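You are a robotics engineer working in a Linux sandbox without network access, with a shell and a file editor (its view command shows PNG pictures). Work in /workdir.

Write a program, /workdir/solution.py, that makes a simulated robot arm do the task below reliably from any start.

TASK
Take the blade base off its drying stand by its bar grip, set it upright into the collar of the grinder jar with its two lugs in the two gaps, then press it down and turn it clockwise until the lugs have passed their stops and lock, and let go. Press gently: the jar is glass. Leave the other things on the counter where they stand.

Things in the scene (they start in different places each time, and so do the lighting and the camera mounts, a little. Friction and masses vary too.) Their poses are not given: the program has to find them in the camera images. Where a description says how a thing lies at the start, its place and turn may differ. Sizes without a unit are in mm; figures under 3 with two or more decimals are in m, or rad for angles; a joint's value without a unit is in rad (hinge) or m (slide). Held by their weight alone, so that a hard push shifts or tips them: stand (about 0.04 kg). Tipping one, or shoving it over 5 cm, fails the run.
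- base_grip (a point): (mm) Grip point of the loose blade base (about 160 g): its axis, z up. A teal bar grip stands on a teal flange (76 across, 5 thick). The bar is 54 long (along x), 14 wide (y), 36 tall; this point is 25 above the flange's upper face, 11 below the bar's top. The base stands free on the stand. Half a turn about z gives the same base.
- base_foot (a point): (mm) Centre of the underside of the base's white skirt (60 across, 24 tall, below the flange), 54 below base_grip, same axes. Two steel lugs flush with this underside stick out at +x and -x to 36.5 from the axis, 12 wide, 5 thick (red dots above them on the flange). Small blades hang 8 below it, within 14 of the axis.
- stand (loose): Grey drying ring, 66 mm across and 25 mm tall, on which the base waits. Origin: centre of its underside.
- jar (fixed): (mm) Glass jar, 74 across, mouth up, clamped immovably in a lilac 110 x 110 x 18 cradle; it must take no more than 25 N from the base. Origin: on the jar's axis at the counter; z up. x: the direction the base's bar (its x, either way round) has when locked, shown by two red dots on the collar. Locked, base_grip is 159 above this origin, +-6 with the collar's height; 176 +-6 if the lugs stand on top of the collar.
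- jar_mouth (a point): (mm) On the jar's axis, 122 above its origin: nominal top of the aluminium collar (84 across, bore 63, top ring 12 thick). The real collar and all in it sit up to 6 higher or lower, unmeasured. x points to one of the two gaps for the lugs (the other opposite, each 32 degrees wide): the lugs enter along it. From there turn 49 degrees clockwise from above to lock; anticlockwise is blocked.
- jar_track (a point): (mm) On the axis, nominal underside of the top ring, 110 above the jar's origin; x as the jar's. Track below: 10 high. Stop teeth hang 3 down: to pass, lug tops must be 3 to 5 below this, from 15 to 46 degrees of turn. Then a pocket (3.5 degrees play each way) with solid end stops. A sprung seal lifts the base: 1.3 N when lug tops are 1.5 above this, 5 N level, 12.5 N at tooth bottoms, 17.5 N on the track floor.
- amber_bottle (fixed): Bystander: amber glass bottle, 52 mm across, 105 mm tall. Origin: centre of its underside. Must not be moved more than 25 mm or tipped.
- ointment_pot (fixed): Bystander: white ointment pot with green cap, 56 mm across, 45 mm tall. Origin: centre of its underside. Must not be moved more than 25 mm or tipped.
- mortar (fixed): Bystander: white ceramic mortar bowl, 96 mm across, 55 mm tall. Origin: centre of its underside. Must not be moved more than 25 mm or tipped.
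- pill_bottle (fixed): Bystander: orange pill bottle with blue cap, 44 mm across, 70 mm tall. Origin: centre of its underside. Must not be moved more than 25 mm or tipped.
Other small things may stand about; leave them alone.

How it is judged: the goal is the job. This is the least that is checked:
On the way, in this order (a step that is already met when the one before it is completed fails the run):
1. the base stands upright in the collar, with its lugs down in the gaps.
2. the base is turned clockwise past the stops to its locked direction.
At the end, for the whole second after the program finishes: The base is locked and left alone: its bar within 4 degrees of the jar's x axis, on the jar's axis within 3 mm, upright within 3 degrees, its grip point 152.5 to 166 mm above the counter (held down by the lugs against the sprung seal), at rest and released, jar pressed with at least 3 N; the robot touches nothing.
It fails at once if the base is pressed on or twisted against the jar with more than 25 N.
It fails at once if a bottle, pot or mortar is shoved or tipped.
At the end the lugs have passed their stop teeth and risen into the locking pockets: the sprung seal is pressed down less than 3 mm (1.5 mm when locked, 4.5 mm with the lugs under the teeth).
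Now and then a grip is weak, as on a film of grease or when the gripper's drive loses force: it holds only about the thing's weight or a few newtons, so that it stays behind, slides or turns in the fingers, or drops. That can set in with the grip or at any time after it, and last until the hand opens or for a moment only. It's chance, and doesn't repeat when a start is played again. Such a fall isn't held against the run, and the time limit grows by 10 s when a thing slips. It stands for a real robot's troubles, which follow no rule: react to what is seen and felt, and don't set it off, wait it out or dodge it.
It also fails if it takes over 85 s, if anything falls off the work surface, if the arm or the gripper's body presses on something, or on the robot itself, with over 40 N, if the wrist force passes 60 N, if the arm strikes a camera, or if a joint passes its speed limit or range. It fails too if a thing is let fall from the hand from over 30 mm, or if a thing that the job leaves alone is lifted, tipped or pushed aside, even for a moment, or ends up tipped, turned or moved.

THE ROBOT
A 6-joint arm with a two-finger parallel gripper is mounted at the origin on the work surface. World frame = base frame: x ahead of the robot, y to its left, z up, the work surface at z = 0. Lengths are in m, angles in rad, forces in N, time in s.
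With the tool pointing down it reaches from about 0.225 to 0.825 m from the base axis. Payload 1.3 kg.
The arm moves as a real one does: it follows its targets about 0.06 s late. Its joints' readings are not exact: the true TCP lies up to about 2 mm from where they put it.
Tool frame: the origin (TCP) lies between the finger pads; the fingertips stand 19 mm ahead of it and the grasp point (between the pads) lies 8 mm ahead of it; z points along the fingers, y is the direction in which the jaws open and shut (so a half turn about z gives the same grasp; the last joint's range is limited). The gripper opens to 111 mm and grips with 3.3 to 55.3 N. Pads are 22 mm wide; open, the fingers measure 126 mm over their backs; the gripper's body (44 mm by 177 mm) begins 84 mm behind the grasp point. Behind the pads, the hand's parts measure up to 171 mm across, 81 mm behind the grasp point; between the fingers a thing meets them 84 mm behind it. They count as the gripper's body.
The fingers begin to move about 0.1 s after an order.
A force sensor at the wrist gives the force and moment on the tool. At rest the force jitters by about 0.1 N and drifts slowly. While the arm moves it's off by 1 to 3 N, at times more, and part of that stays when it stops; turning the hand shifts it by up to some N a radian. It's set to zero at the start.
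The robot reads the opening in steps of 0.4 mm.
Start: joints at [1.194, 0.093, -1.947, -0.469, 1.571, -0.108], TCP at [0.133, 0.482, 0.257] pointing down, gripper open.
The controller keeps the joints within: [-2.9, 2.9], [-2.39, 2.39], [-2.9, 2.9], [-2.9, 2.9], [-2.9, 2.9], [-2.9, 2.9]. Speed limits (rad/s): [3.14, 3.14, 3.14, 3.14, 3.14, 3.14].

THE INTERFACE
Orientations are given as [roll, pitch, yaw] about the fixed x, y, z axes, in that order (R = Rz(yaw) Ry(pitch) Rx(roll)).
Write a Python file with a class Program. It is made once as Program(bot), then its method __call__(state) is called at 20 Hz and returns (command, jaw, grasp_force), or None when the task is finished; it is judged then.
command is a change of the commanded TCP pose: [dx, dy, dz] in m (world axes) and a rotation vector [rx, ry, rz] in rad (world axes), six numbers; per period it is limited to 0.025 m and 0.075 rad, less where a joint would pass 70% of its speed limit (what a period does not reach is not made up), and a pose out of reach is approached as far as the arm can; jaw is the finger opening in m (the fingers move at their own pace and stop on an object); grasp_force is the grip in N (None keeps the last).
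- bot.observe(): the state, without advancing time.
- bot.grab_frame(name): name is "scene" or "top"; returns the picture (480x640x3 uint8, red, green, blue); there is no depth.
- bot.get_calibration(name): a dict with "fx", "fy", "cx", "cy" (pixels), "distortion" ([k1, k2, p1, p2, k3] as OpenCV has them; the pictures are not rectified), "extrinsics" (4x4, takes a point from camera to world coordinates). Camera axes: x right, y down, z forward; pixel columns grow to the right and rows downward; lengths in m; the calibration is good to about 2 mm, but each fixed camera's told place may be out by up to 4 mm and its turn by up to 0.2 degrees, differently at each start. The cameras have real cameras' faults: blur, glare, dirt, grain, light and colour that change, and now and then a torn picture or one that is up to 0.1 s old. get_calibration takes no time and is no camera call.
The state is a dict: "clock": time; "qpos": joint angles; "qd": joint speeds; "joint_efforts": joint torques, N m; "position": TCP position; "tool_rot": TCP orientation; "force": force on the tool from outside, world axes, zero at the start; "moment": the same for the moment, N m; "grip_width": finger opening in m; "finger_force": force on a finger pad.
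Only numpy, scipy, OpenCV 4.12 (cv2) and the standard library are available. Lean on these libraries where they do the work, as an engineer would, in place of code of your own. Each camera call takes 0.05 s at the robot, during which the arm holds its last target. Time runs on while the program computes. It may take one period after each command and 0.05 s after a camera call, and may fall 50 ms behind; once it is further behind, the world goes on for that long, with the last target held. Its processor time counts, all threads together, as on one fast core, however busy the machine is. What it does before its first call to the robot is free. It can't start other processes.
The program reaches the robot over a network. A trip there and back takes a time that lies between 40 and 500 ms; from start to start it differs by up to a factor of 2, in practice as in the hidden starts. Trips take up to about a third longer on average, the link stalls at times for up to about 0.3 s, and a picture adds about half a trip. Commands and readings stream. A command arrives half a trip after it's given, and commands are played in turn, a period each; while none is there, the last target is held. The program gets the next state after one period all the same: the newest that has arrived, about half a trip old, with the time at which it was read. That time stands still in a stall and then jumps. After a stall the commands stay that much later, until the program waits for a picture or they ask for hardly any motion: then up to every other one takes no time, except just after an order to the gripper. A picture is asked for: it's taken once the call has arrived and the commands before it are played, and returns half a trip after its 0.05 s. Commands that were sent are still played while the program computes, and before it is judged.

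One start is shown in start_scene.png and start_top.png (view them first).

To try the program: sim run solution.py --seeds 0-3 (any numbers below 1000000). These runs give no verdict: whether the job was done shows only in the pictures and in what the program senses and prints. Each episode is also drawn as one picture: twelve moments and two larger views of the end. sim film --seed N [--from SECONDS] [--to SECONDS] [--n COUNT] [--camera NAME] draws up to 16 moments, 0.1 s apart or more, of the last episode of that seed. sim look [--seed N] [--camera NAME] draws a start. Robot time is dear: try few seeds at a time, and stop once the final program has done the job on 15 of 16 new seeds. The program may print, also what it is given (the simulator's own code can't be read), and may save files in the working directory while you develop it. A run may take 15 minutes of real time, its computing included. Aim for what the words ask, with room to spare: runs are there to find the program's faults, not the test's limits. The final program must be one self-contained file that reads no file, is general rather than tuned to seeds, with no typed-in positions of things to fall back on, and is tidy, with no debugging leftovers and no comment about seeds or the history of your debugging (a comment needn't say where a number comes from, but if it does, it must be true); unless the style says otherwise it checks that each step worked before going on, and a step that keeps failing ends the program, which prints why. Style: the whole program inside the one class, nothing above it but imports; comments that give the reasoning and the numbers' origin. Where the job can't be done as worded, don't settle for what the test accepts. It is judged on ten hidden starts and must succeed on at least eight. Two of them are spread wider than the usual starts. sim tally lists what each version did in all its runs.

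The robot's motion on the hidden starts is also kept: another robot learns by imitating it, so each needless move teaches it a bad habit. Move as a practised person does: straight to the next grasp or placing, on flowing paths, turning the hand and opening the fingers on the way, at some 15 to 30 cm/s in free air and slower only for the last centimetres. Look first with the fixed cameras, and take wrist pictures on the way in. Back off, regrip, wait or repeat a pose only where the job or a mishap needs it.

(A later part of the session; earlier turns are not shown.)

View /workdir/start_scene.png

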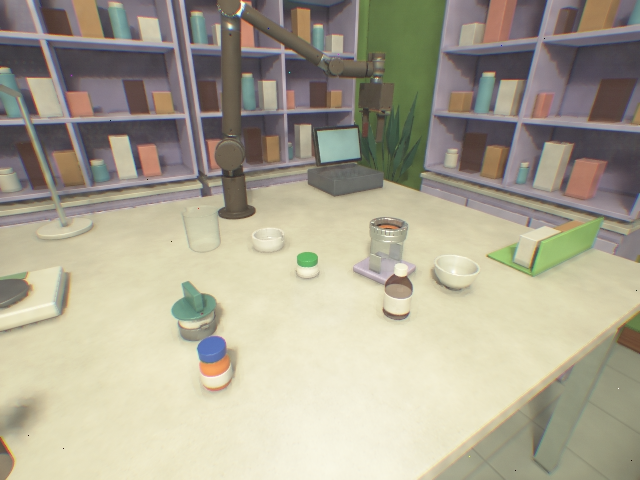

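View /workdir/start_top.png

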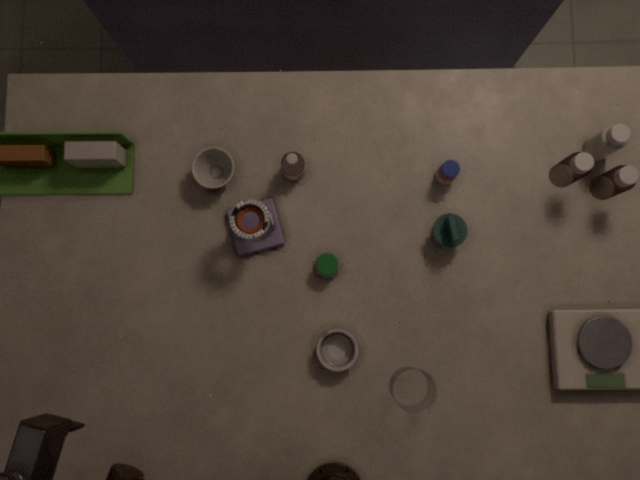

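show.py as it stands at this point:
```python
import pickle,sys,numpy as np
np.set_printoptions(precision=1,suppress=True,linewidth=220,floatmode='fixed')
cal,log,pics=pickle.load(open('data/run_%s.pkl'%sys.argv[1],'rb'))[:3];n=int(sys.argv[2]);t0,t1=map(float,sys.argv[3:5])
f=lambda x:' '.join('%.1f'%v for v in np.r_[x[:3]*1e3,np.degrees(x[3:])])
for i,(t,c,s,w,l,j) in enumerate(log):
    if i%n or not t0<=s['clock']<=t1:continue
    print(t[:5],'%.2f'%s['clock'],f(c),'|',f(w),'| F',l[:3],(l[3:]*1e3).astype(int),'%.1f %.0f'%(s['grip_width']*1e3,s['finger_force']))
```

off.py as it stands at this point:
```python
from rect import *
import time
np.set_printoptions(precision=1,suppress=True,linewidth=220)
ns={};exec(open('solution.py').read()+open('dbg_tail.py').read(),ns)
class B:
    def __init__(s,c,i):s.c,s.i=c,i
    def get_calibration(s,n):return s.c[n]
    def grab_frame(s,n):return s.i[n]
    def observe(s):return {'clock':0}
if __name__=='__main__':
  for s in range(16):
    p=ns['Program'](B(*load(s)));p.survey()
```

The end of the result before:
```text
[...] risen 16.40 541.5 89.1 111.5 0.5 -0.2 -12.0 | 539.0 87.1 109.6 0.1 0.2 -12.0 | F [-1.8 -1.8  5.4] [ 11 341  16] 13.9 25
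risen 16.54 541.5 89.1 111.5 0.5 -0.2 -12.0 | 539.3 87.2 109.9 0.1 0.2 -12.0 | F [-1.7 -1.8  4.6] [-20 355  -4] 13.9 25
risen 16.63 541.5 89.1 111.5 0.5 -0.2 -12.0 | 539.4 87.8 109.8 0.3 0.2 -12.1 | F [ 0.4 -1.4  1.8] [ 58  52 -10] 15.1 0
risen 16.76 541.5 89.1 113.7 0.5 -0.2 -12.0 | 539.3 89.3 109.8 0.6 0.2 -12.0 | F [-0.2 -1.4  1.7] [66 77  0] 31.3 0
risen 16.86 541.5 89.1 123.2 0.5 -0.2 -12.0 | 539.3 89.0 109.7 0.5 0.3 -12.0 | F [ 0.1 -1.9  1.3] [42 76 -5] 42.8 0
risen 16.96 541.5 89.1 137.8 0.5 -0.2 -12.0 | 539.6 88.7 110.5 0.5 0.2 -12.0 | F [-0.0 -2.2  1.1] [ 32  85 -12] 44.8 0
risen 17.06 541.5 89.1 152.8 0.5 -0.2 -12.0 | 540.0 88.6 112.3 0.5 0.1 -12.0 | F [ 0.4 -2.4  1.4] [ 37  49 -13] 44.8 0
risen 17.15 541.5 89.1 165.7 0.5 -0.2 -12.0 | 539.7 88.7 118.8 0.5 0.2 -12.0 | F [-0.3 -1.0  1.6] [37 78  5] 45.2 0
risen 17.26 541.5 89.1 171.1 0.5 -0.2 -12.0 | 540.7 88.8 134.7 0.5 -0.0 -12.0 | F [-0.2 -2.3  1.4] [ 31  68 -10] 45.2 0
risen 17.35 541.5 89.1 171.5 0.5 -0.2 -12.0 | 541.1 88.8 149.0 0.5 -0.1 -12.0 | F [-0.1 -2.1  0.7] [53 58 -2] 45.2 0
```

```bash
cd /workdir; python3 show.py 1 2 7.9 16.5; echo;  python3 show.py 2 3 8 14.5
```

```text
held 7.99 519.7 -91.1 124.3 2.0 7.7 75.6 | 519.3 -91.2 130.6 2.0 7.7 75.6 | F [ 0.1 -0.4  0.5] [  8 -16 -11] 13.9 40
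held 8.08 519.7 -91.1 124.2 2.0 7.7 75.6 | 519.8 -91.2 128.3 2.0 7.6 75.6 | F [-0.8 -0.6  2.6] [ 88 159  21] 13.9 40
slide 8.19 520.7 -91.4 123.8 2.0 7.7 75.6 | 521.9 -89.6 127.6 2.4 7.2 75.5 | F [ 0.4 -0.1  3.2] [ 64  19 -15] 13.9 40
slide 8.28 521.6 -91.6 124.1 2.0 7.7 75.6 | 522.1 -89.6 127.4 2.4 7.2 75.5 | F [-0.4  0.0  5.9] [335 225  -4] 13.9 40
slide 8.39 522.6 -91.9 124.7 2.0 7.7 75.6 | 522.4 -89.7 127.4 2.2 7.2 75.6 | F [-0.4 -0.2  8.2] [396 280  24] 13.9 40
slide 8.47 523.6 -92.1 125.3 2.0 7.7 75.6 | 523.0 -89.7 127.2 2.2 7.2 75.7 | F [-0.4 -0.3 10.3] [426 374   2] 13.9 40
slide 8.58 524.5 -92.4 125.9 2.0 7.7 75.6 | 523.4 -89.8 127.1 2.2 7.1 75.7 | F [-0.6  0.0 11.4] [527 409  11] 13.9 40
slide 8.68 525.5 -92.6 126.5 2.0 7.7 75.6 | 524.1 -89.8 127.0 2.2 7.2 75.7 | F [-0.6  0.0 10.1] [532 404   2] 13.9 40
slide 8.79 526.5 -92.9 127.1 2.0 7.7 75.6 | 524.6 -89.8 127.0 2.2 7.3 75.7 | F [-0.3  0.0  9.3] [466 353   9] 13.9 40
slide 8.88 527.4 -93.1 127.7 2.0 7.7 75.6 | 525.0 -89.8 127.0 2.2 7.4 75.7 | F [-0.6 -0.2  8.7] [451 317   9] 13.9 40
slide 8.99 528.4 -93.4 128.3 2.0 7.7 75.6 | 525.5 -89.8 127.0 2.2 7.5 75.7 | F [-0.5 -0.1  7.7] [391 297   6] 13.9 40
slide 9.09 529.4 -93.6 128.9 2.0 7.7 75.6 | 526.0 -89.8 127.0 2.3 7.6 75.8 | F [-0.3 -0.2  6.7] [375 267  -1] 13.9 40
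slide 9.18 530.3 -93.9 129.4 2.0 7.7 75.6 | 526.4 -89.9 127.0 2.2 7.7 75.8 | F [-0.1 -0.0  6.1] [369 204   0] 13.9 40
slide 9.29 531.3 -94.1 129.5 2.0 7.7 75.6 | 527.2 -89.8 127.1 2.0 7.9 76.0 | F [-0.0  0.2  4.2] [196 149   2] 13.9 40
slide 9.38 532.3 -94.4 129.1 2.0 7.7 75.6 | 527.7 -89.8 127.1 2.0 8.0 76.0 | F [-0.3 -0.2  2.7] [181  86   8] 13.9 40
slide 9.47 532.8 -94.5 128.1 2.0 7.7 75.6 | 528.3 -91.0 127.2 2.0 8.1 75.8 | F [0.1 0.2 0.8] [ 86  -6 -27] 13.9 40
slide 9.59 532.8 -94.5 126.9 2.0 7.7 75.6 | 529.2 -93.2 127.3 2.0 8.1 75.7 | F [-0.0 -0.0  0.1] [ -5 -33   0] 13.9 40
slide 9.68 532.8 -94.5 125.7 2.0 7.7 75.6 | 530.5 -94.1 127.5 2.0 8.1 75.6 | F [ 0.4 -0.5  0.1] [ 19 -23  11] 13.9 40
slide 9.78 532.8 -94.5 124.5 2.0 7.7 75.6 | 530.8 -94.1 127.1 2.0 8.1 75.6 | F [-0.2  0.0  0.5] [ 78   5 -12] 13.9 40
slide 9.89 532.8 -94.5 123.3 2.0 7.7 75.6 | 531.5 -93.5 126.3 2.2 8.0 75.6 | F [-0.7  0.6 -0.2] [274 180 -33] 13.9 40
slide 9.98 532.7 -94.4 122.1 2.0 7.7 75.6 | 532.4 -93.2 126.1 2.2 7.9 75.2 | F [-1.7  1.8  0.1] [481 416 -61] 13.9 40
slide 10.07 532.5 -94.3 121.2 2.0 7.7 75.6 | 532.8 -92.9 125.6 2.2 7.8 74.9 | F [-3.5  2.5  1.5] [696 927 -42] 13.9 40
slide 10.19 532.0 -94.0 120.6 2.0 7.7 75.6 | 532.9 -92.8 124.7 2.3 7.8 75.1 | F [-5.8  3.6  3.0] [ 864 1426  -80] 13.9 40
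slide 10.29 531.5 -93.7 120.1 2.0 7.7 75.6 | 532.7 -92.8 123.5 2.3 7.8 75.7 | F [-5.0  2.6  2.4] [ 825 1392  -63] 13.9 40
slide 10.38 531.0 -93.4 119.4 2.0 7.7 75.6 | 532.6 -92.8 122.8 2.3 7.8 75.9 | F [-5.4  3.1  2.4] [ 844 1362  -53] 13.9 40
slide 10.49 530.6 -93.2 118.8 2.0 7.7 75.6 | 532.5 -92.8 122.3 2.2 7.7 75.9 | F [-4.6  2.8  2.2] [ 794 1193  -39] 13.9 40
slide 10.59 530.2 -92.9 118.0 2.0 7.7 75.6 | 532.4 -92.8 121.8 2.2 7.7 75.9 | F [-4.0  2.8  1.8] [ 709 1017  -56] 13.9 40
slide 10.69 530.0 -92.8 117.0 2.0 7.7 75.6 | 532.3 -92.9 121.3 2.2 7.6 75.9 | F [-3.4  2.2  1.4] [681 867 -56] 13.9 40
slide 10.79 529.8 -92.6 116.1 2.0 7.7 75.6 | 532.1 -92.9 120.7 2.1 7.5 75.8 | F [-2.6  2.6  1.2] [615 651 -46] 13.9 40
slide 10.88 529.7 -92.4 115.0 2.0 7.7 75.6 | 531.8 -93.1 120.0 2.1 7.5 75.7 | F [-1.4  2.0  0.7] [568 407 -54] 13.9 40
slide 10.99 529.6 -92.4 113.9 2.0 7.7 75.6 | 531.4 -93.2 118.9 2.0 7.5 75.6 | F [-0.2  1.6  0.7] [496 171 -64] 13.9 40
strai 11.07 529.6 -92.3 113.5 1.8 7.1 75.6 | 531.0 -93.3 117.7 2.0 7.5 75.6 | F [-0.1  1.7  0.7] [445  10 -62] 13.9 40
strai 11.17 529.7 -92.1 112.3 1.3 5.1 75.6 | 530.9 -93.3 116.6 2.0 7.5 75.6 | F [0.9 1.4 0.2] [ 428 -107  -57] 13.9 40
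strai 11.29 529.8 -92.0 111.1 0.8 3.1 75.6 | 530.7 -93.2 115.3 2.0 7.5 75.5 | F [1.6 1.2 0.1] [ 393 -322  -59] 13.9 40
strai 11.39 529.8 -91.8 109.9 0.3 1.1 75.6 | 530.8 -93.3 113.1 1.8 6.7 75.6 | F [-0.8  1.5  4.8] [584 390 -61] 13.9 40
strai 11.48 529.6 -91.7 109.3 0.0 0.1 75.6 | 530.9 -93.3 111.2 1.3 5.1 75.6 | F [-2.1  1.8  6.7] [643 565 -29] 13.9 40
press 11.59 528.9 -91.4 108.4 -0.0 -0.1 75.6 | 531.1 -93.3 110.0 0.7 2.8 75.6 | F [-3.4  2.0  7.7] [691 663 -15] 13.9 40
press 11.68 527.7 -91.1 106.7 -0.0 -0.1 75.6 | 531.2 -93.4 109.3 0.2 1.1 75.6 | F [-3.2  0.9  8.1] [709 679  26] 13.9 40
press 11.78 526.5 -90.7 105.0 0.1 0.1 75.6 | 531.2 -93.4 109.0 -0.1 0.1 75.6 | F [-2.3  1.4  8.1] [698 617  50] 13.9 25
press 11.88 525.4 -90.4 103.5 0.1 0.3 75.6 | 531.1 -93.4 108.8 -0.2 -0.3 75.6 | F [-2.5  1.2  9.6] [674 602  67] 13.9 25
press 11.99 524.6 -90.1 102.0 0.2 0.5 75.6 | 531.0 -93.4 108.3 -0.2 -0.5 75.6 | F [-1.1  0.3 10.1] [602 400  39] 13.9 25
press 12.09 523.8 -89.9 100.7 0.3 0.7 75.6 | 531.0 -93.3 108.2 -0.2 -0.6 75.6 | F [-0.4  0.2 10.3] [558 230  22] 13.9 25
press 12.19 523.1 -89.7 99.4 0.3 0.9 75.6 | 530.9 -93.3 108.1 -0.2 -0.6 75.5 | F [ 0.1  0.1 10.8] [523  41   2] 13.9 25
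press 12.29 522.4 -89.5 98.1 0.4 1.1 75.6 | 530.8 -93.3 108.0 -0.2 -0.6 75.5 | F [ 0.6 -0.1 10.9] [492 -45  -8] 13.9 25
press 12.39 521.8 -89.3 96.9 0.4 1.3 75.6 | 530.8 -93.3 108.0 -0.2 -0.6 75.5 | F [ 0.8 -0.3 10.8] [479 -67  -4] 13.9 25
press 12.49 521.2 -89.1 95.7 0.5 1.5 75.6 | 530.8 -93.3 108.0 -0.2 -0.6 75.4 | F [ 0.6 -0.3 11.2] [ 455 -104   -6] 13.9 25
press 12.59 520.6 -89.0 94.6 0.6 1.6 75.6 | 530.4 -93.2 107.8 -0.2 -0.5 74.7 | F [ 0.5  0.3 11.8] [456 -33  -9] 13.9 25
press 12.69 520.2 -88.9 93.8 0.6 1.8 75.6 | 530.3 -93.3 107.2 -0.2 -0.4 74.6 | F [ 0.5 -0.2 13.3] [ 442 -120   -9] 13.9 25
press 12.78 519.9 -88.8 93.3 0.7 1.9 75.6 | 530.2 -93.5 106.8 -0.2 -0.4 74.6 | F [ 0.7 -0.6 13.8] [ 348 -197    0] 13.9 25
press 12.88 519.6 -88.8 92.5 0.7 2.0 75.6 | 529.6 -95.2 105.8 -0.2 -0.2 74.4 | F [ 1.8 -1.0 12.8] [ 247 -295  -43] 13.9 25
press 12.98 519.5 -88.7 91.9 0.7 2.1 75.6 | 529.5 -95.6 105.3 -0.0 -0.2 74.4 | F [ 1.5 -0.4 14.0] [ 487 -151    1] 13.9 25
press 13.08 519.3 -88.7 91.4 0.7 2.2 75.6 | 529.5 -95.6 105.0 -0.1 -0.2 74.4 | F [ 0.6 -0.5 14.4] [376 -35 -19] 13.9 25
turn 13.18 519.3 -88.7 91.4 0.8 2.2 75.3 | 529.6 -95.6 104.6 -0.1 -0.2 74.4 | F [ 0.2 -0.3 15.5] [452  77  -3] 13.9 25
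turn 13.29 519.3 -88.7 91.4 0.8 2.2 73.9 | 529.6 -95.8 104.3 -0.1 -0.1 74.4 | F [-0.2 -0.1 16.2] [419 199  -7] 13.9 25
turn 13.39 519.3 -88.7 91.4 0.8 2.2 71.1 | 529.6 -95.8 104.1 -0.1 -0.1 74.4 | F [-0.5 -0.2 16.5] [419 256 -12] 13.9 25
turn 13.48 519.3 -88.7 91.4 0.8 2.2 67.5 | 529.6 -95.8 104.1 -0.1 -0.1 74.4 | F [-0.5 -0.3 16.7] [438 253  13] 13.9 25
turn 13.58 519.3 -88.7 91.4 0.8 2.2 63.9 | 529.5 -95.8 103.9 -0.1 -0.1 73.5 | F [-1.2 -0.6 16.3] [450 228  77] 13.9 25
turn 13.69 519.3 -88.7 91.4 0.8 2.3 60.4 | 529.2 -95.7 103.8 -0.1 -0.0 70.4 | F [-0.9 -0.6 16.1] [471 335  83] 13.9 25
turn 13.79 519.3 -88.7 91.4 0.8 2.3 56.8 | 529.1 -95.5 103.7 -0.0 -0.0 66.9 | F [-1.2 -0.5 16.8] [486 369  91] 13.9 25
turn 13.89 519.2 -88.7 91.4 0.8 2.3 53.2 | 529.1 -95.4 103.7 -0.0 -0.0 63.4 | F [-1.8 -0.9 17.0] [489 389 103] 13.9 25
turn 13.98 519.2 -88.7 91.4 0.8 2.3 49.6 | 529.1 -95.3 103.7 -0.0 -0.0 60.1 | F [-2.1  0.2 17.8] [469 402  91] 13.9 25
turn 14.09 519.1 -88.7 91.4 0.8 2.3 46.0 | 529.1 -95.0 103.7 -0.0 0.0 56.3 | F [-1.8  0.0 17.7] [467 378 113] 13.9 25
turn 14.19 519.1 -88.7 91.4 0.8 2.3 42.5 | 529.1 -94.6 103.7 -0.1 0.0 52.7 | F [-1.3 -0.7 18.9] [477 423 103] 13.9 25
turn 14.29 518.9 -88.7 91.4 0.8 2.3 38.9 | 529.2 -94.1 103.7 -0.1 0.0 49.2 | F [-3.5  0.2 18.6] [479 515 112] 13.9 25
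turn 14.38 518.6 -88.7 91.4 0.8 2.3 35.3 | 529.1 -93.4 103.7 -0.1 0.0 46.0 | F [-4.3 -0.2 19.5] [500 663 117] 13.9 25
turn 14.49 518.1 -88.6 91.4 0.8 2.2 31.7 | 528.9 -92.8 103.7 -0.0 0.1 42.2 | F [-5.7  1.1 20.0] [577 900 149] 13.9 25
turn 14.59 517.5 -88.5 91.4 0.8 2.2 28.4 | 528.6 -92.5 103.6 -0.0 0.2 38.7 | F [-6.8  1.2 21.9] [ 666 1133  190] 13.9 25
turn 14.68 516.9 -88.4 91.4 0.8 2.2 26.3 | 528.4 -92.3 103.6 0.0 0.2 35.8 | F [-7.2  1.6 23.5] [ 745 1273  228] 13.9 25
turn 14.79 516.3 -88.2 91.4 0.8 2.2 25.6 | 528.2 -91.9 103.5 0.1 0.3 31.7 | F [-8.6  1.6 25.4] [ 848 1529  213] 13.9 25
turn 14.89 516.0 -88.1 91.4 0.8 2.2 25.6 | 528.0 -91.6 103.5 0.1 0.3 28.6 | F [-9.3  2.1 26.6] [ 899 1585  234] 13.9 25
rise 14.99 516.1 -88.1 91.6 0.8 2.1 25.6 | 528.0 -91.5 103.5 0.1 0.2 26.7 | F [-8.4  2.1 25.0] [ 843 1335  194] 13.9 25
rise 15.09 517.2 -88.4 93.4 0.8 1.9 25.6 | 528.0 -91.5 103.5 0.1 0.0 26.0 | F [-7.1  1.7 23.5] [ 813 1147  186] 13.9 25
rise 15.19 518.7 -88.8 95.9 0.7 1.6 25.6 | 528.0 -91.5 103.5 0.1 -0.0 26.0 | F [-7.2  1.7 23.4] [ 815 1184  193] 13.9 25
rise 15.29 520.2 -89.2 98.5 0.6 1.3 25.6 | 528.0 -91.5 103.5 0.1 -0.0 26.0 | F [-6.8  1.7 23.0] [ 794 1118  203] 13.9 25
rise 15.38 521.7 -89.7 101.0 0.5 1.0 25.6 | 528.0 -91.4 103.5 0.1 -0.1 25.9 | F [-3.5  0.9 18.7] [645 518 127] 13.9 25
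rise 15.48 523.2 -90.1 103.6 0.4 0.7 25.6 | 528.0 -91.4 103.8 0.1 -0.1 25.8 | F [-1.5  0.5 15.7] [531 107  78] 13.9 25
rise 15.53 524.8 -90.5 106.1 0.4 0.5 25.6 | 528.0 -91.4 104.2 0.1 -0.1 25.8 | F [-1.2  0.8 14.8] [515  33  79] 13.9 25
rise 15.69 526.3 -90.9 108.7 0.3 0.2 25.6 | 527.9 -91.4 105.5 0.1 -0.1 25.7 | F [ 0.7  0.3 11.3] [ 393 -393   25] 13.9 25
rise 15.79 527.4 -91.2 110.5 0.2 -0.1 25.6 | 527.8 -91.4 106.2 0.1 -0.0 25.7 | F [0.9 0.4 9.8] [ 373 -443   -7] 13.9 25
rise 15.89 527.5 -91.3 110.8 0.2 -0.1 25.6 | 527.8 -91.4 106.9 0.1 -0.1 25.7 | F [0.3 0.4 7.9] [ 387 -330    6] 13.9 25
rise 15.98 527.5 -91.3 110.8 0.2 -0.1 25.6 | 527.8 -91.5 107.6 0.1 -0.1 25.7 | F [0.0 0.3 6.6] [ 415 -263   -5] 13.9 25
rise 16.09 527.5 -91.3 110.8 0.2 -0.1 25.6 | 527.1 -91.7 108.3 0.1 0.0 25.6 | F [-0.3 -0.5  5.0] [ 275 -277  -20] 13.9 25
rise 16.19 527.5 -91.3 110.8 0.2 -0.1 25.6 | 526.5 -91.7 108.5 0.1 0.1 25.4 | F [ 0.1 -0.7  3.6] [ 171 -385  -16] 13.9 25
rise 16.29 527.5 -91.3 110.8 0.2 -0.1 25.6 | 526.0 -91.5 108.5 0.1 0.2 25.2 | F [ 0.7 -0.8  2.3] [  81 -512    1] 13.9 25
risen 16.37 527.5 -91.3 110.8 0.2 -0.1 25.6 | 525.7 -91.4 108.5 0.1 0.2 25.2 | F [ 0.7 -1.3  1.0] [  14 -582  -24] 13.9 25
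risen 16.48 527.5 -91.3 110.8 0.2 -0.1 25.6 | 525.5 -91.4 108.6 0.2 0.3 25.2 | F [ 0.9 -1.4 -0.8] [   5 -682  -15] 13.9 25

held 8.08 583.4 173.3 125.4 6.1 5.2 40.8 | 583.8 173.1 131.3 6.0 5.2 40.8 | F [-0.2  0.3  0.4] [-1  5  8] 13.9 40
slide 8.23 584.1 172.6 124.2 6.1 5.2 40.8 | 583.7 173.2 127.8 6.1 5.2 40.8 | F [-0.2 -0.1  0.1] [-10   4  -7] 13.9 40
slide 8.38 585.1 171.4 122.4 6.1 5.2 40.8 | 583.4 173.1 126.1 6.1 5.2 40.8 | F [-0.1 -0.1 -0.1] [-10   0 -18] 13.9 40
slide 8.53 586.0 170.3 120.6 6.1 5.2 40.8 | 584.0 173.3 125.8 6.1 5.1 40.8 | F [0.6 0.1 0.3] [20 -6 -4] 13.9 40
slide 8.68 586.3 169.9 119.1 6.1 5.2 40.8 | 584.2 173.2 124.0 6.1 5.2 40.9 | F [-2.2 -0.3  2.4] [ 13 554  34] 13.9 40
slide 8.82 586.3 169.0 119.1 6.1 5.2 40.8 | 584.0 173.5 122.5 6.1 5.4 40.7 | F [-5.6 -1.2  2.8] [ -39 1256  120] 13.9 40
strai 8.98 585.7 168.9 118.0 5.7 4.9 40.8 | 583.5 171.9 118.5 6.1 5.6 41.0 | F [-4.9 -0.5  1.5] [ -63 1138  112] 13.9 40
strai 9.12 584.8 168.8 115.9 4.1 3.5 40.8 | 583.5 171.9 118.0 6.4 5.7 40.9 | F [-5.5 -0.5  1.3] [ -45 1322  136] 13.9 40
strai 9.28 583.9 168.7 113.6 2.4 2.1 40.8 | 583.4 171.9 117.4 6.5 5.5 40.9 | F [-5.3 -0.6  1.5] [ -31 1255  136] 13.9 40
strai 9.43 583.2 168.8 111.4 0.7 0.6 40.8 | 583.1 171.8 113.6 5.5 4.6 40.7 | F [-4.2  1.3  1.9] [258 970  50] 13.9 40
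strai 9.58 582.6 169.1 110.4 0.0 0.0 40.8 | 582.9 171.0 109.5 3.4 3.0 40.8 | F [-2.3  1.7 -0.2] [556 590   4] 13.9 40
press 9.71 581.4 169.1 107.6 -0.5 -0.2 40.8 | 582.7 170.3 109.1 1.8 1.6 41.1 | F [-0.9  1.5 -0.5] [607 426 -20] 13.9 40
press 9.88 579.8 169.2 104.8 -0.7 -0.0 40.8 | 582.7 169.9 110.1 0.5 0.4 40.9 | F [-1.5  2.3 -0.7] [649 392 -12] 13.9 40
press 10.03 578.2 169.2 102.0 -0.8 0.2 40.8 | 582.8 169.9 110.4 0.0 -0.2 40.6 | F [-1.5  2.7  0.7] [693 395 -29] 13.9 25
press 10.18 576.8 169.3 99.2 -0.8 0.6 40.8 | 582.0 169.7 109.2 -0.5 -0.5 40.7 | F [ 0.0  2.1 -0.0] [708  34   0] 13.9 25
press 10.30 575.5 169.4 96.4 -0.7 1.0 40.8 | 581.4 169.7 108.6 -0.5 -0.5 40.8 | F [1.7 2.5 0.0] [ 762 -228   15] 13.9 25
press 10.48 574.5 169.6 93.6 -0.7 1.4 40.8 | 580.7 170.0 108.0 -0.6 -0.5 41.0 | F [3.6 3.2 0.4] [ 889 -736   28] 13.9 25
press 10.63 573.8 170.0 90.8 -0.6 1.7 40.8 | 580.7 170.0 106.0 -0.6 -0.4 40.9 | F [4.0 3.2 3.0] [ 960 -780  -14] 13.9 25
press 10.78 573.0 170.2 87.9 -0.5 2.0 40.8 | 580.7 170.0 104.5 -0.6 -0.2 40.9 | F [4.1 2.5 7.2] [ 816 -749    7] 13.9 25
press 10.93 572.3 170.2 85.7 -0.5 2.3 40.8 | 580.7 169.9 102.1 -0.6 0.0 40.9 | F [ 1.8  0.9 11.9] [ 646 -270   11] 13.9 25
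turn 11.07 572.0 170.2 85.0 -0.4 2.3 40.8 | 580.7 169.9 100.5 -0.6 0.1 40.9 | F [-0.2 -0.1 15.3] [457 164   0] 13.9 25
turn 11.23 571.8 170.1 85.0 -0.3 2.3 39.2 | 581.0 170.0 99.6 -0.6 0.1 40.9 | F [-3.3 -1.2 19.4] [243 763   7] 13.9 25
turn 11.38 571.3 169.9 85.0 -0.2 2.3 34.6 | 581.5 170.1 99.6 -0.5 0.1 40.9 | F [-4.4 -1.9 22.1] [ 153 1017   14] 13.9 25
turn 11.52 570.8 169.7 85.0 -0.1 2.3 29.2 | 581.5 170.1 99.5 -0.4 0.1 40.8 | F [-4.1 -1.7 22.0] [150 965  51] 13.9 25
turn 11.68 570.5 169.6 85.0 -0.0 2.3 23.8 | 581.9 170.4 99.5 -0.3 0.0 38.2 | F [-2.1 -1.2 19.7] [201 506  86] 13.9 25
turn 11.83 570.5 169.6 85.0 0.0 2.3 18.4 | 582.0 170.6 99.5 -0.2 -0.1 33.2 | F [-0.7 -1.3 20.8] [237 331  74] 13.9 25
turn 11.98 570.5 169.6 85.0 0.0 2.3 13.1 | 582.0 170.6 99.5 -0.1 -0.1 27.9 | F [-1.4 -0.1 22.2] [252 373 105] 13.9 25
turn 12.14 570.5 169.6 85.0 0.0 2.3 7.7 | 582.1 170.5 99.4 -0.1 -0.1 22.2 | F [-1.0 -0.1 20.7] [237 364 117] 13.9 25
turn 12.28 570.5 169.6 85.0 0.1 2.3 2.3 | 582.2 170.5 99.4 -0.1 -0.1 17.1 | F [-1.1 -1.0 21.8] [205 359 104] 13.9 25
turn 12.43 570.5 169.6 85.0 0.1 2.4 -3.0 | 582.2 170.4 99.4 -0.1 -0.1 12.1 | F [-1.2 -0.0 21.5] [190 334  84] 13.9 25
turn 12.59 570.5 169.6 85.0 0.1 2.4 -7.6 | 582.2 170.3 99.4 -0.0 -0.1 6.1 | F [-1.3 -1.2 20.6] [186 342 114] 13.9 25
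turn 12.72 570.5 169.6 85.0 0.1 2.4 -9.1 | 582.3 170.2 99.4 -0.0 -0.1 1.3 | F [-0.2 -1.1 21.9] [160 342 110] 13.9 25
turn 12.88 570.5 169.6 85.0 0.1 2.4 -9.2 | 582.3 170.1 99.4 -0.0 -0.1 -4.3 | F [-1.3  0.2 21.5] [170 366 112] 13.9 25
rise 13.03 571.6 169.8 87.0 0.1 2.2 -9.2 | 582.3 170.1 99.4 -0.0 -0.1 -7.9 | F [-1.3 -0.4 21.1] [157 342 119] 13.9 25
rise 13.18 573.7 170.1 90.9 0.2 1.7 -9.2 | 582.3 170.1 99.4 -0.0 -0.1 -8.8 | F [-1.2 -0.7 21.0] [147 346 108] 13.9 25
rise 13.32 575.9 170.5 94.8 0.3 1.3 -9.2 | 582.3 170.1 99.4 -0.0 -0.1 -8.9 | F [-1.3 -0.7 21.1] [153 338 118] 13.9 25
rise 13.48 578.1 170.9 98.8 0.4 0.9 -9.2 | 582.2 170.1 99.4 -0.0 -0.1 -8.9 | F [ 0.2 -0.2 19.2] [220   7  70] 13.9 25
rise 13.63 580.2 171.2 102.7 0.4 0.4 -9.2 | 582.2 170.1 100.0 -0.0 -0.1 -8.9 | F [ 1.2  0.1 15.6] [ 275 -185   69] 13.9 25
rise 13.78 582.2 171.6 106.2 0.5 0.0 -9.2 | 582.2 170.1 101.0 -0.0 -0.1 -8.9 | F [ 1.3  0.1 12.8] [ 262 -185   48] 13.9 25
rise 13.90 582.5 171.6 106.8 0.5 -0.0 -9.2 | 582.0 170.1 101.9 -0.0 -0.1 -9.0 | F [ 2.3  0.5 11.1] [ 319 -384   -7] 13.9 25
rise 14.07 582.5 171.6 106.8 0.5 -0.0 -9.2 | 581.1 169.8 102.8 -0.1 0.1 -9.0 | F [2.2 0.4 8.1] [ 346 -503  -13] 13.9 25
rise 14.24 582.5 171.6 106.8 0.5 -0.0 -9.2 | 581.1 169.8 103.2 -0.1 0.1 -9.0 | F [2.0 0.5 7.5] [ 335 -466   -4] 13.9 25
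risen 14.38 582.5 171.6 106.8 0.5 -0.0 -9.2 | 581.1 169.8 103.2 -0.1 0.1 -9.0 | F [2.0 0.5 7.5] [ 337 -451   -5] 13.9 25
```

```bash
cd /workdir; cat > held.py <<'E'
import pickle,sys,cv2,numpy as np,io,contextlib
from off import ns
class B:
    def __init__(s,f):s.c,s.log,s.p=pickle.load(open(f,'rb'));s.k=-1
    def get_calibration(s,n):return s.c[n]
    def grab_frame(s,n):s.k+=1;return s.p[s.k][2]
    def observe(s):return s.p[max(s.k,0)][3]
if __name__=='__main__':
  t=[]
  for sd in sys.argv[1:]:
    b=B(f'data/run_{sd}.pkl');p=ns['Program'](b)
    with contextlib.redirect_stdout(io.StringIO()):p.survey()
    im=p.picture('scene');p.target=[l for l in b.log if l[0]=='held'][0][1];h=p.where();h[:2]+=(p.jar_seen-p.jar)[:2]
    uv=p.project('scene',h[:3]+[0,0,.03]).astype(int)-50
    cr=cv2.resize((im[uv[1]:uv[1]+100,uv[0]:uv[0]+100,::-1].clip(0)**.7*200).clip(0,255).astype('u1'),(800,800),interpolation=cv2.INTER_CUBIC)
    for parts,cov,col in(([p.flange,p.bar],[],(0,0,255)),([p.box(.011,.0145,.031,.12)],[],(0,255,255))):
        for q in (p.outline('scene',h,parts,cov)[1]-uv+.5)*8:cv2.circle(cr,tuple(map(int,q)),1,col,-1)
    t.append(cr)
  cv2.imwrite('z.png',np.vstack([np.hstack(t[i:i+2]) for i in range(0,len(t),2)]))
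E
python3 held.py 0 1 2 3
```

View /workdir/z.png

```text
FILE data/r982895682.pkl
FILE data/r865179177.pkl
FILE data/r837315437.pkl
FILE data/r723824855.pkl
```

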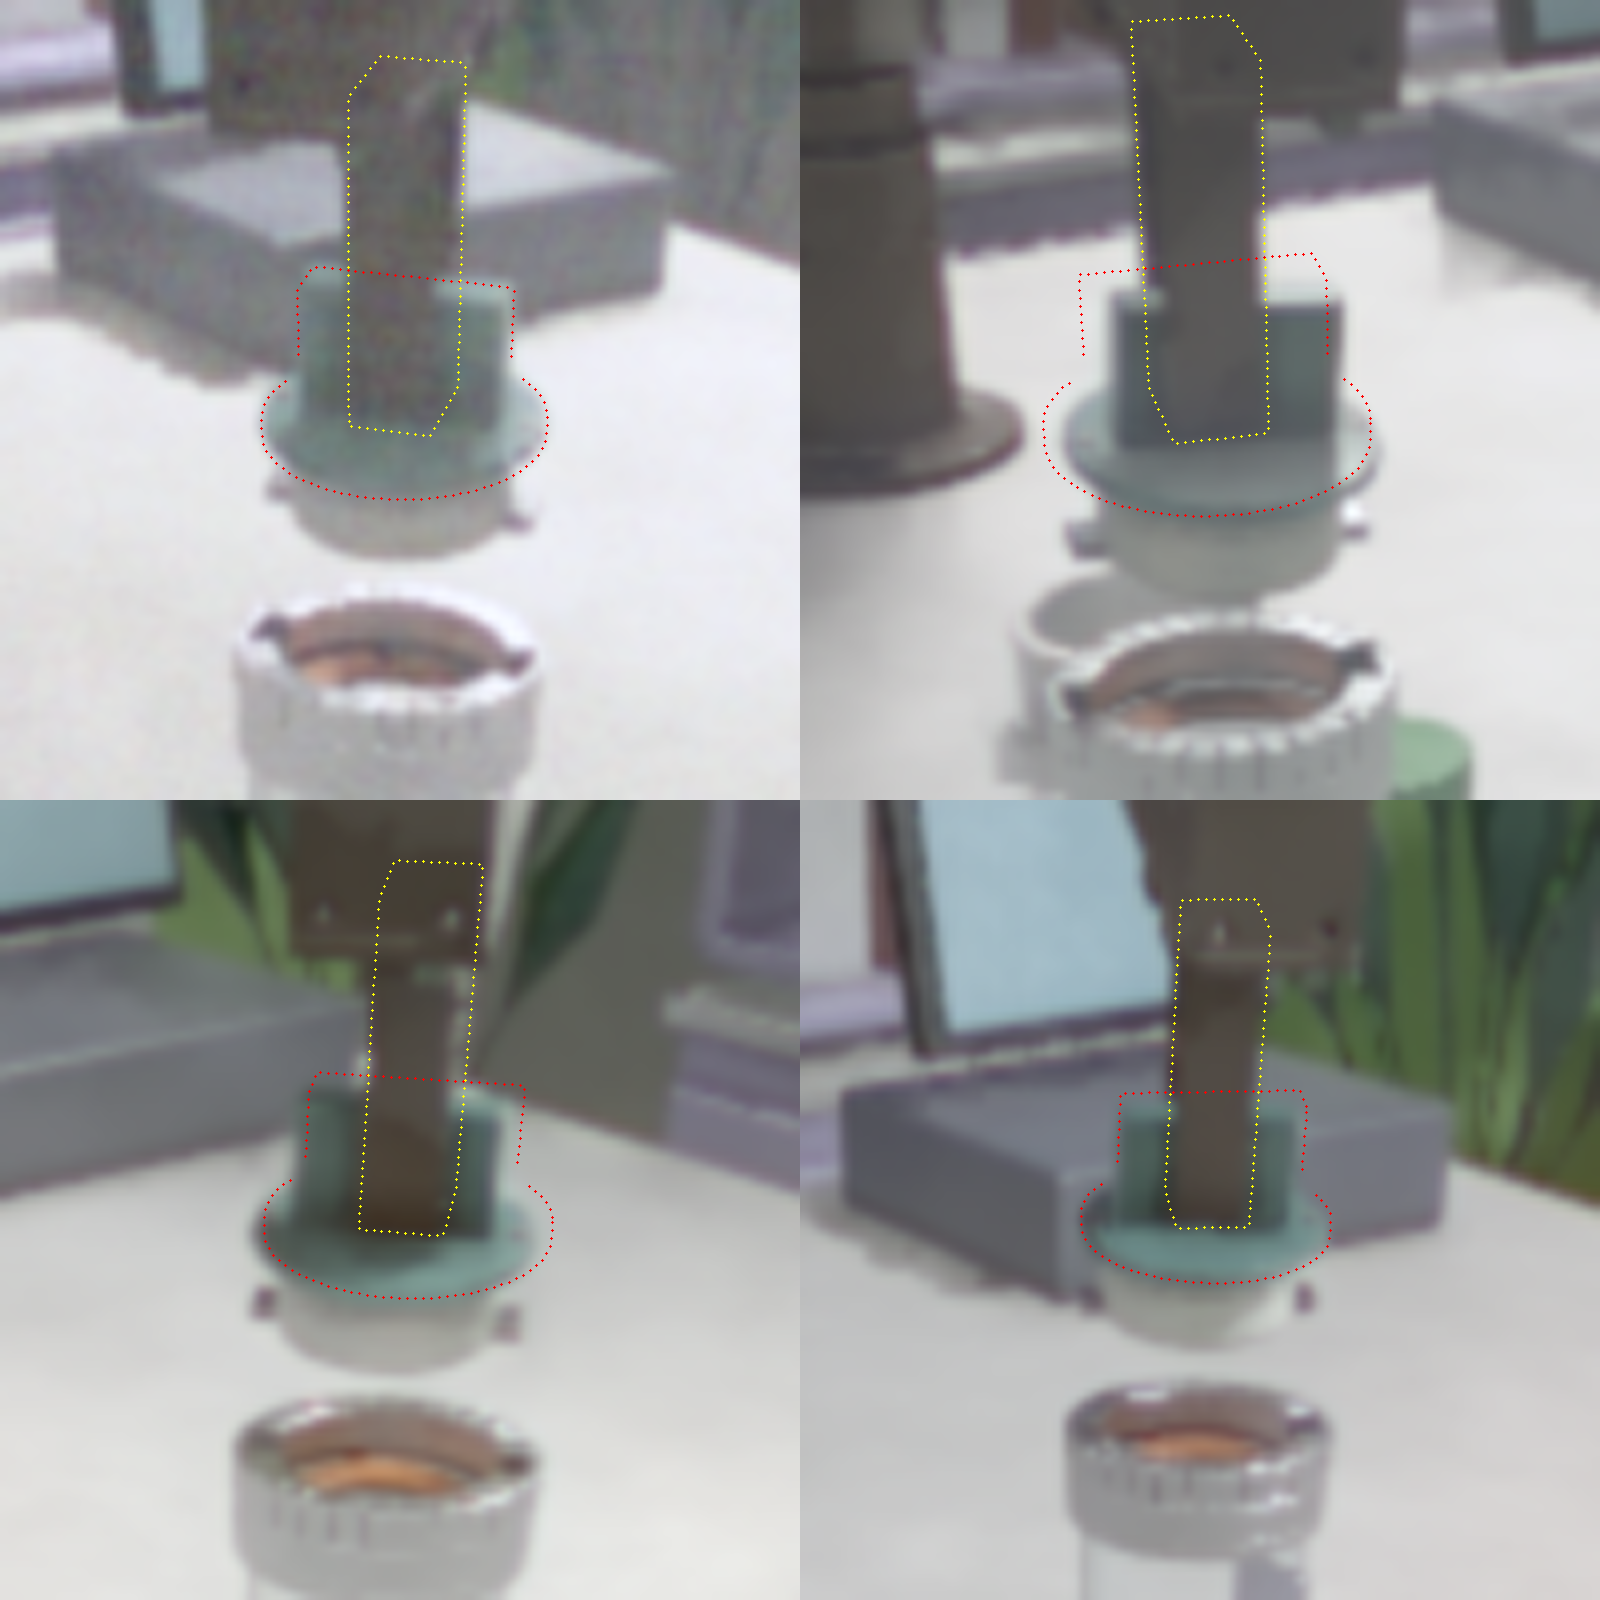

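```bash
cd /workdir; cat > held2.py <<'E'
from held import *
t=[]
for sd in sys.argv[1:]:
    b=B(f'data/run_{sd}.pkl');p=ns['Program'](b)
    with contextlib.redirect_stdout(io.StringIO()):base=p.survey()
    im=p.picture('scene');p.target=[l for l in b.log if l[0]=='held'][0][1];h=p.where();h[:2]+=(p.jar_seen-p.jar)[:2]
    ac=p.across(h);R=p.matrix(h)[:,:3];side=np.sign(R[:2,1]@(p.cal['scene']['extrinsics'][:2,3]-h[:2]))
    e=[(p.TEAL,[p.flange,p.bar],[p.box(.011,.016,.031,.12),p.box(.03,.008,.062,.07)])]
    pose,q=p.fit('scene',im,h,e,[ac,p.Z],(3,2,1.5,1.5))
    fg=[(np.float32([1,-.8,-.2]),[p.box(.0095,.004,.031,.10)+[0,side*.011,0]],[p.box(.03,.016,.064,.12)])]
    al=np.r_[R[:,0],0,0,0]
    ds=np.arange(-.012,.0121,.0005);sc=np.array([p.strength('scene',im,pose+d*al,fg) for d in ds])
    f,q2=p.fit('scene',im,pose+ds[sc.argmax()]*al,fg,[al],(1.5,1.5))
    print(sd,'lat %.1f z %.1f q %.2f | finger %.1f %.1f q %.2f'%((pose-h)@ac*1e3,(pose-h)[2]*1e3,q,ds[sc.argmax()]*1e3,(f-pose)@al*1e3,q2),(sc[::2]*100).astype(int))
    uv=p.project('scene',h[:3]+[0,0,.03]).astype(int)-33
    cr=cv2.resize((im[uv[1]:uv[1]+66,uv[0]:uv[0]+66,::-1].clip(0)**.7*260).clip(0,255).astype('u1'),(528,528),interpolation=cv2.INTER_CUBIC)
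    for ps,(_,parts,cov),col in((pose,e[0],(0,0,255)),(f,fg[0],(0,255,255))):
        for q in (p.outline('scene',ps,parts,cov)[1]-uv+.5)*8:cv2.circle(cr,tuple(map(int,q)),1,col,-1)
    t.append(cr)
cv2.imwrite('z.png',np.vstack([np.hstack(t[i:i+2]) for i in range(0,len(t),2)]))
E
python3 held2.py 0 1 2 3 | grep -v FILE
```

View /workdir/z.png

```text
0 lat -0.3 z 0.4 q 0.94 | finger -0.5 -0.8 q 0.36 [ 8  9  9 10 10 10 10 10 10 11 11 12 12 12 11 11 11 12 11 10  8  5  5  4  4]
1 lat 4.4 z -3.1 q 0.84 | finger -5.0 -4.5 q 0.56 [5 5 6 6 7 8 8 8 8 8 7 6 5 5 5 4 4 3 3 2 2 2 2 2 4]
2 lat -4.0 z -3.5 q 0.96 | finger 3.0 2.9 q 0.57 [ 5  5  5  6  6  7  8  9 10 11 11 12 13 15 15 15 15 14 13 12 11 10  9  9  8]
3 lat -1.6 z -2.8 q 0.91 | finger 0.0 -0.4 q 0.69 [ 7  8  9 10 10 11 13 14 15 16 17 18 18 18 17 17 16 15 14 13 13 12 11 10 11]
```

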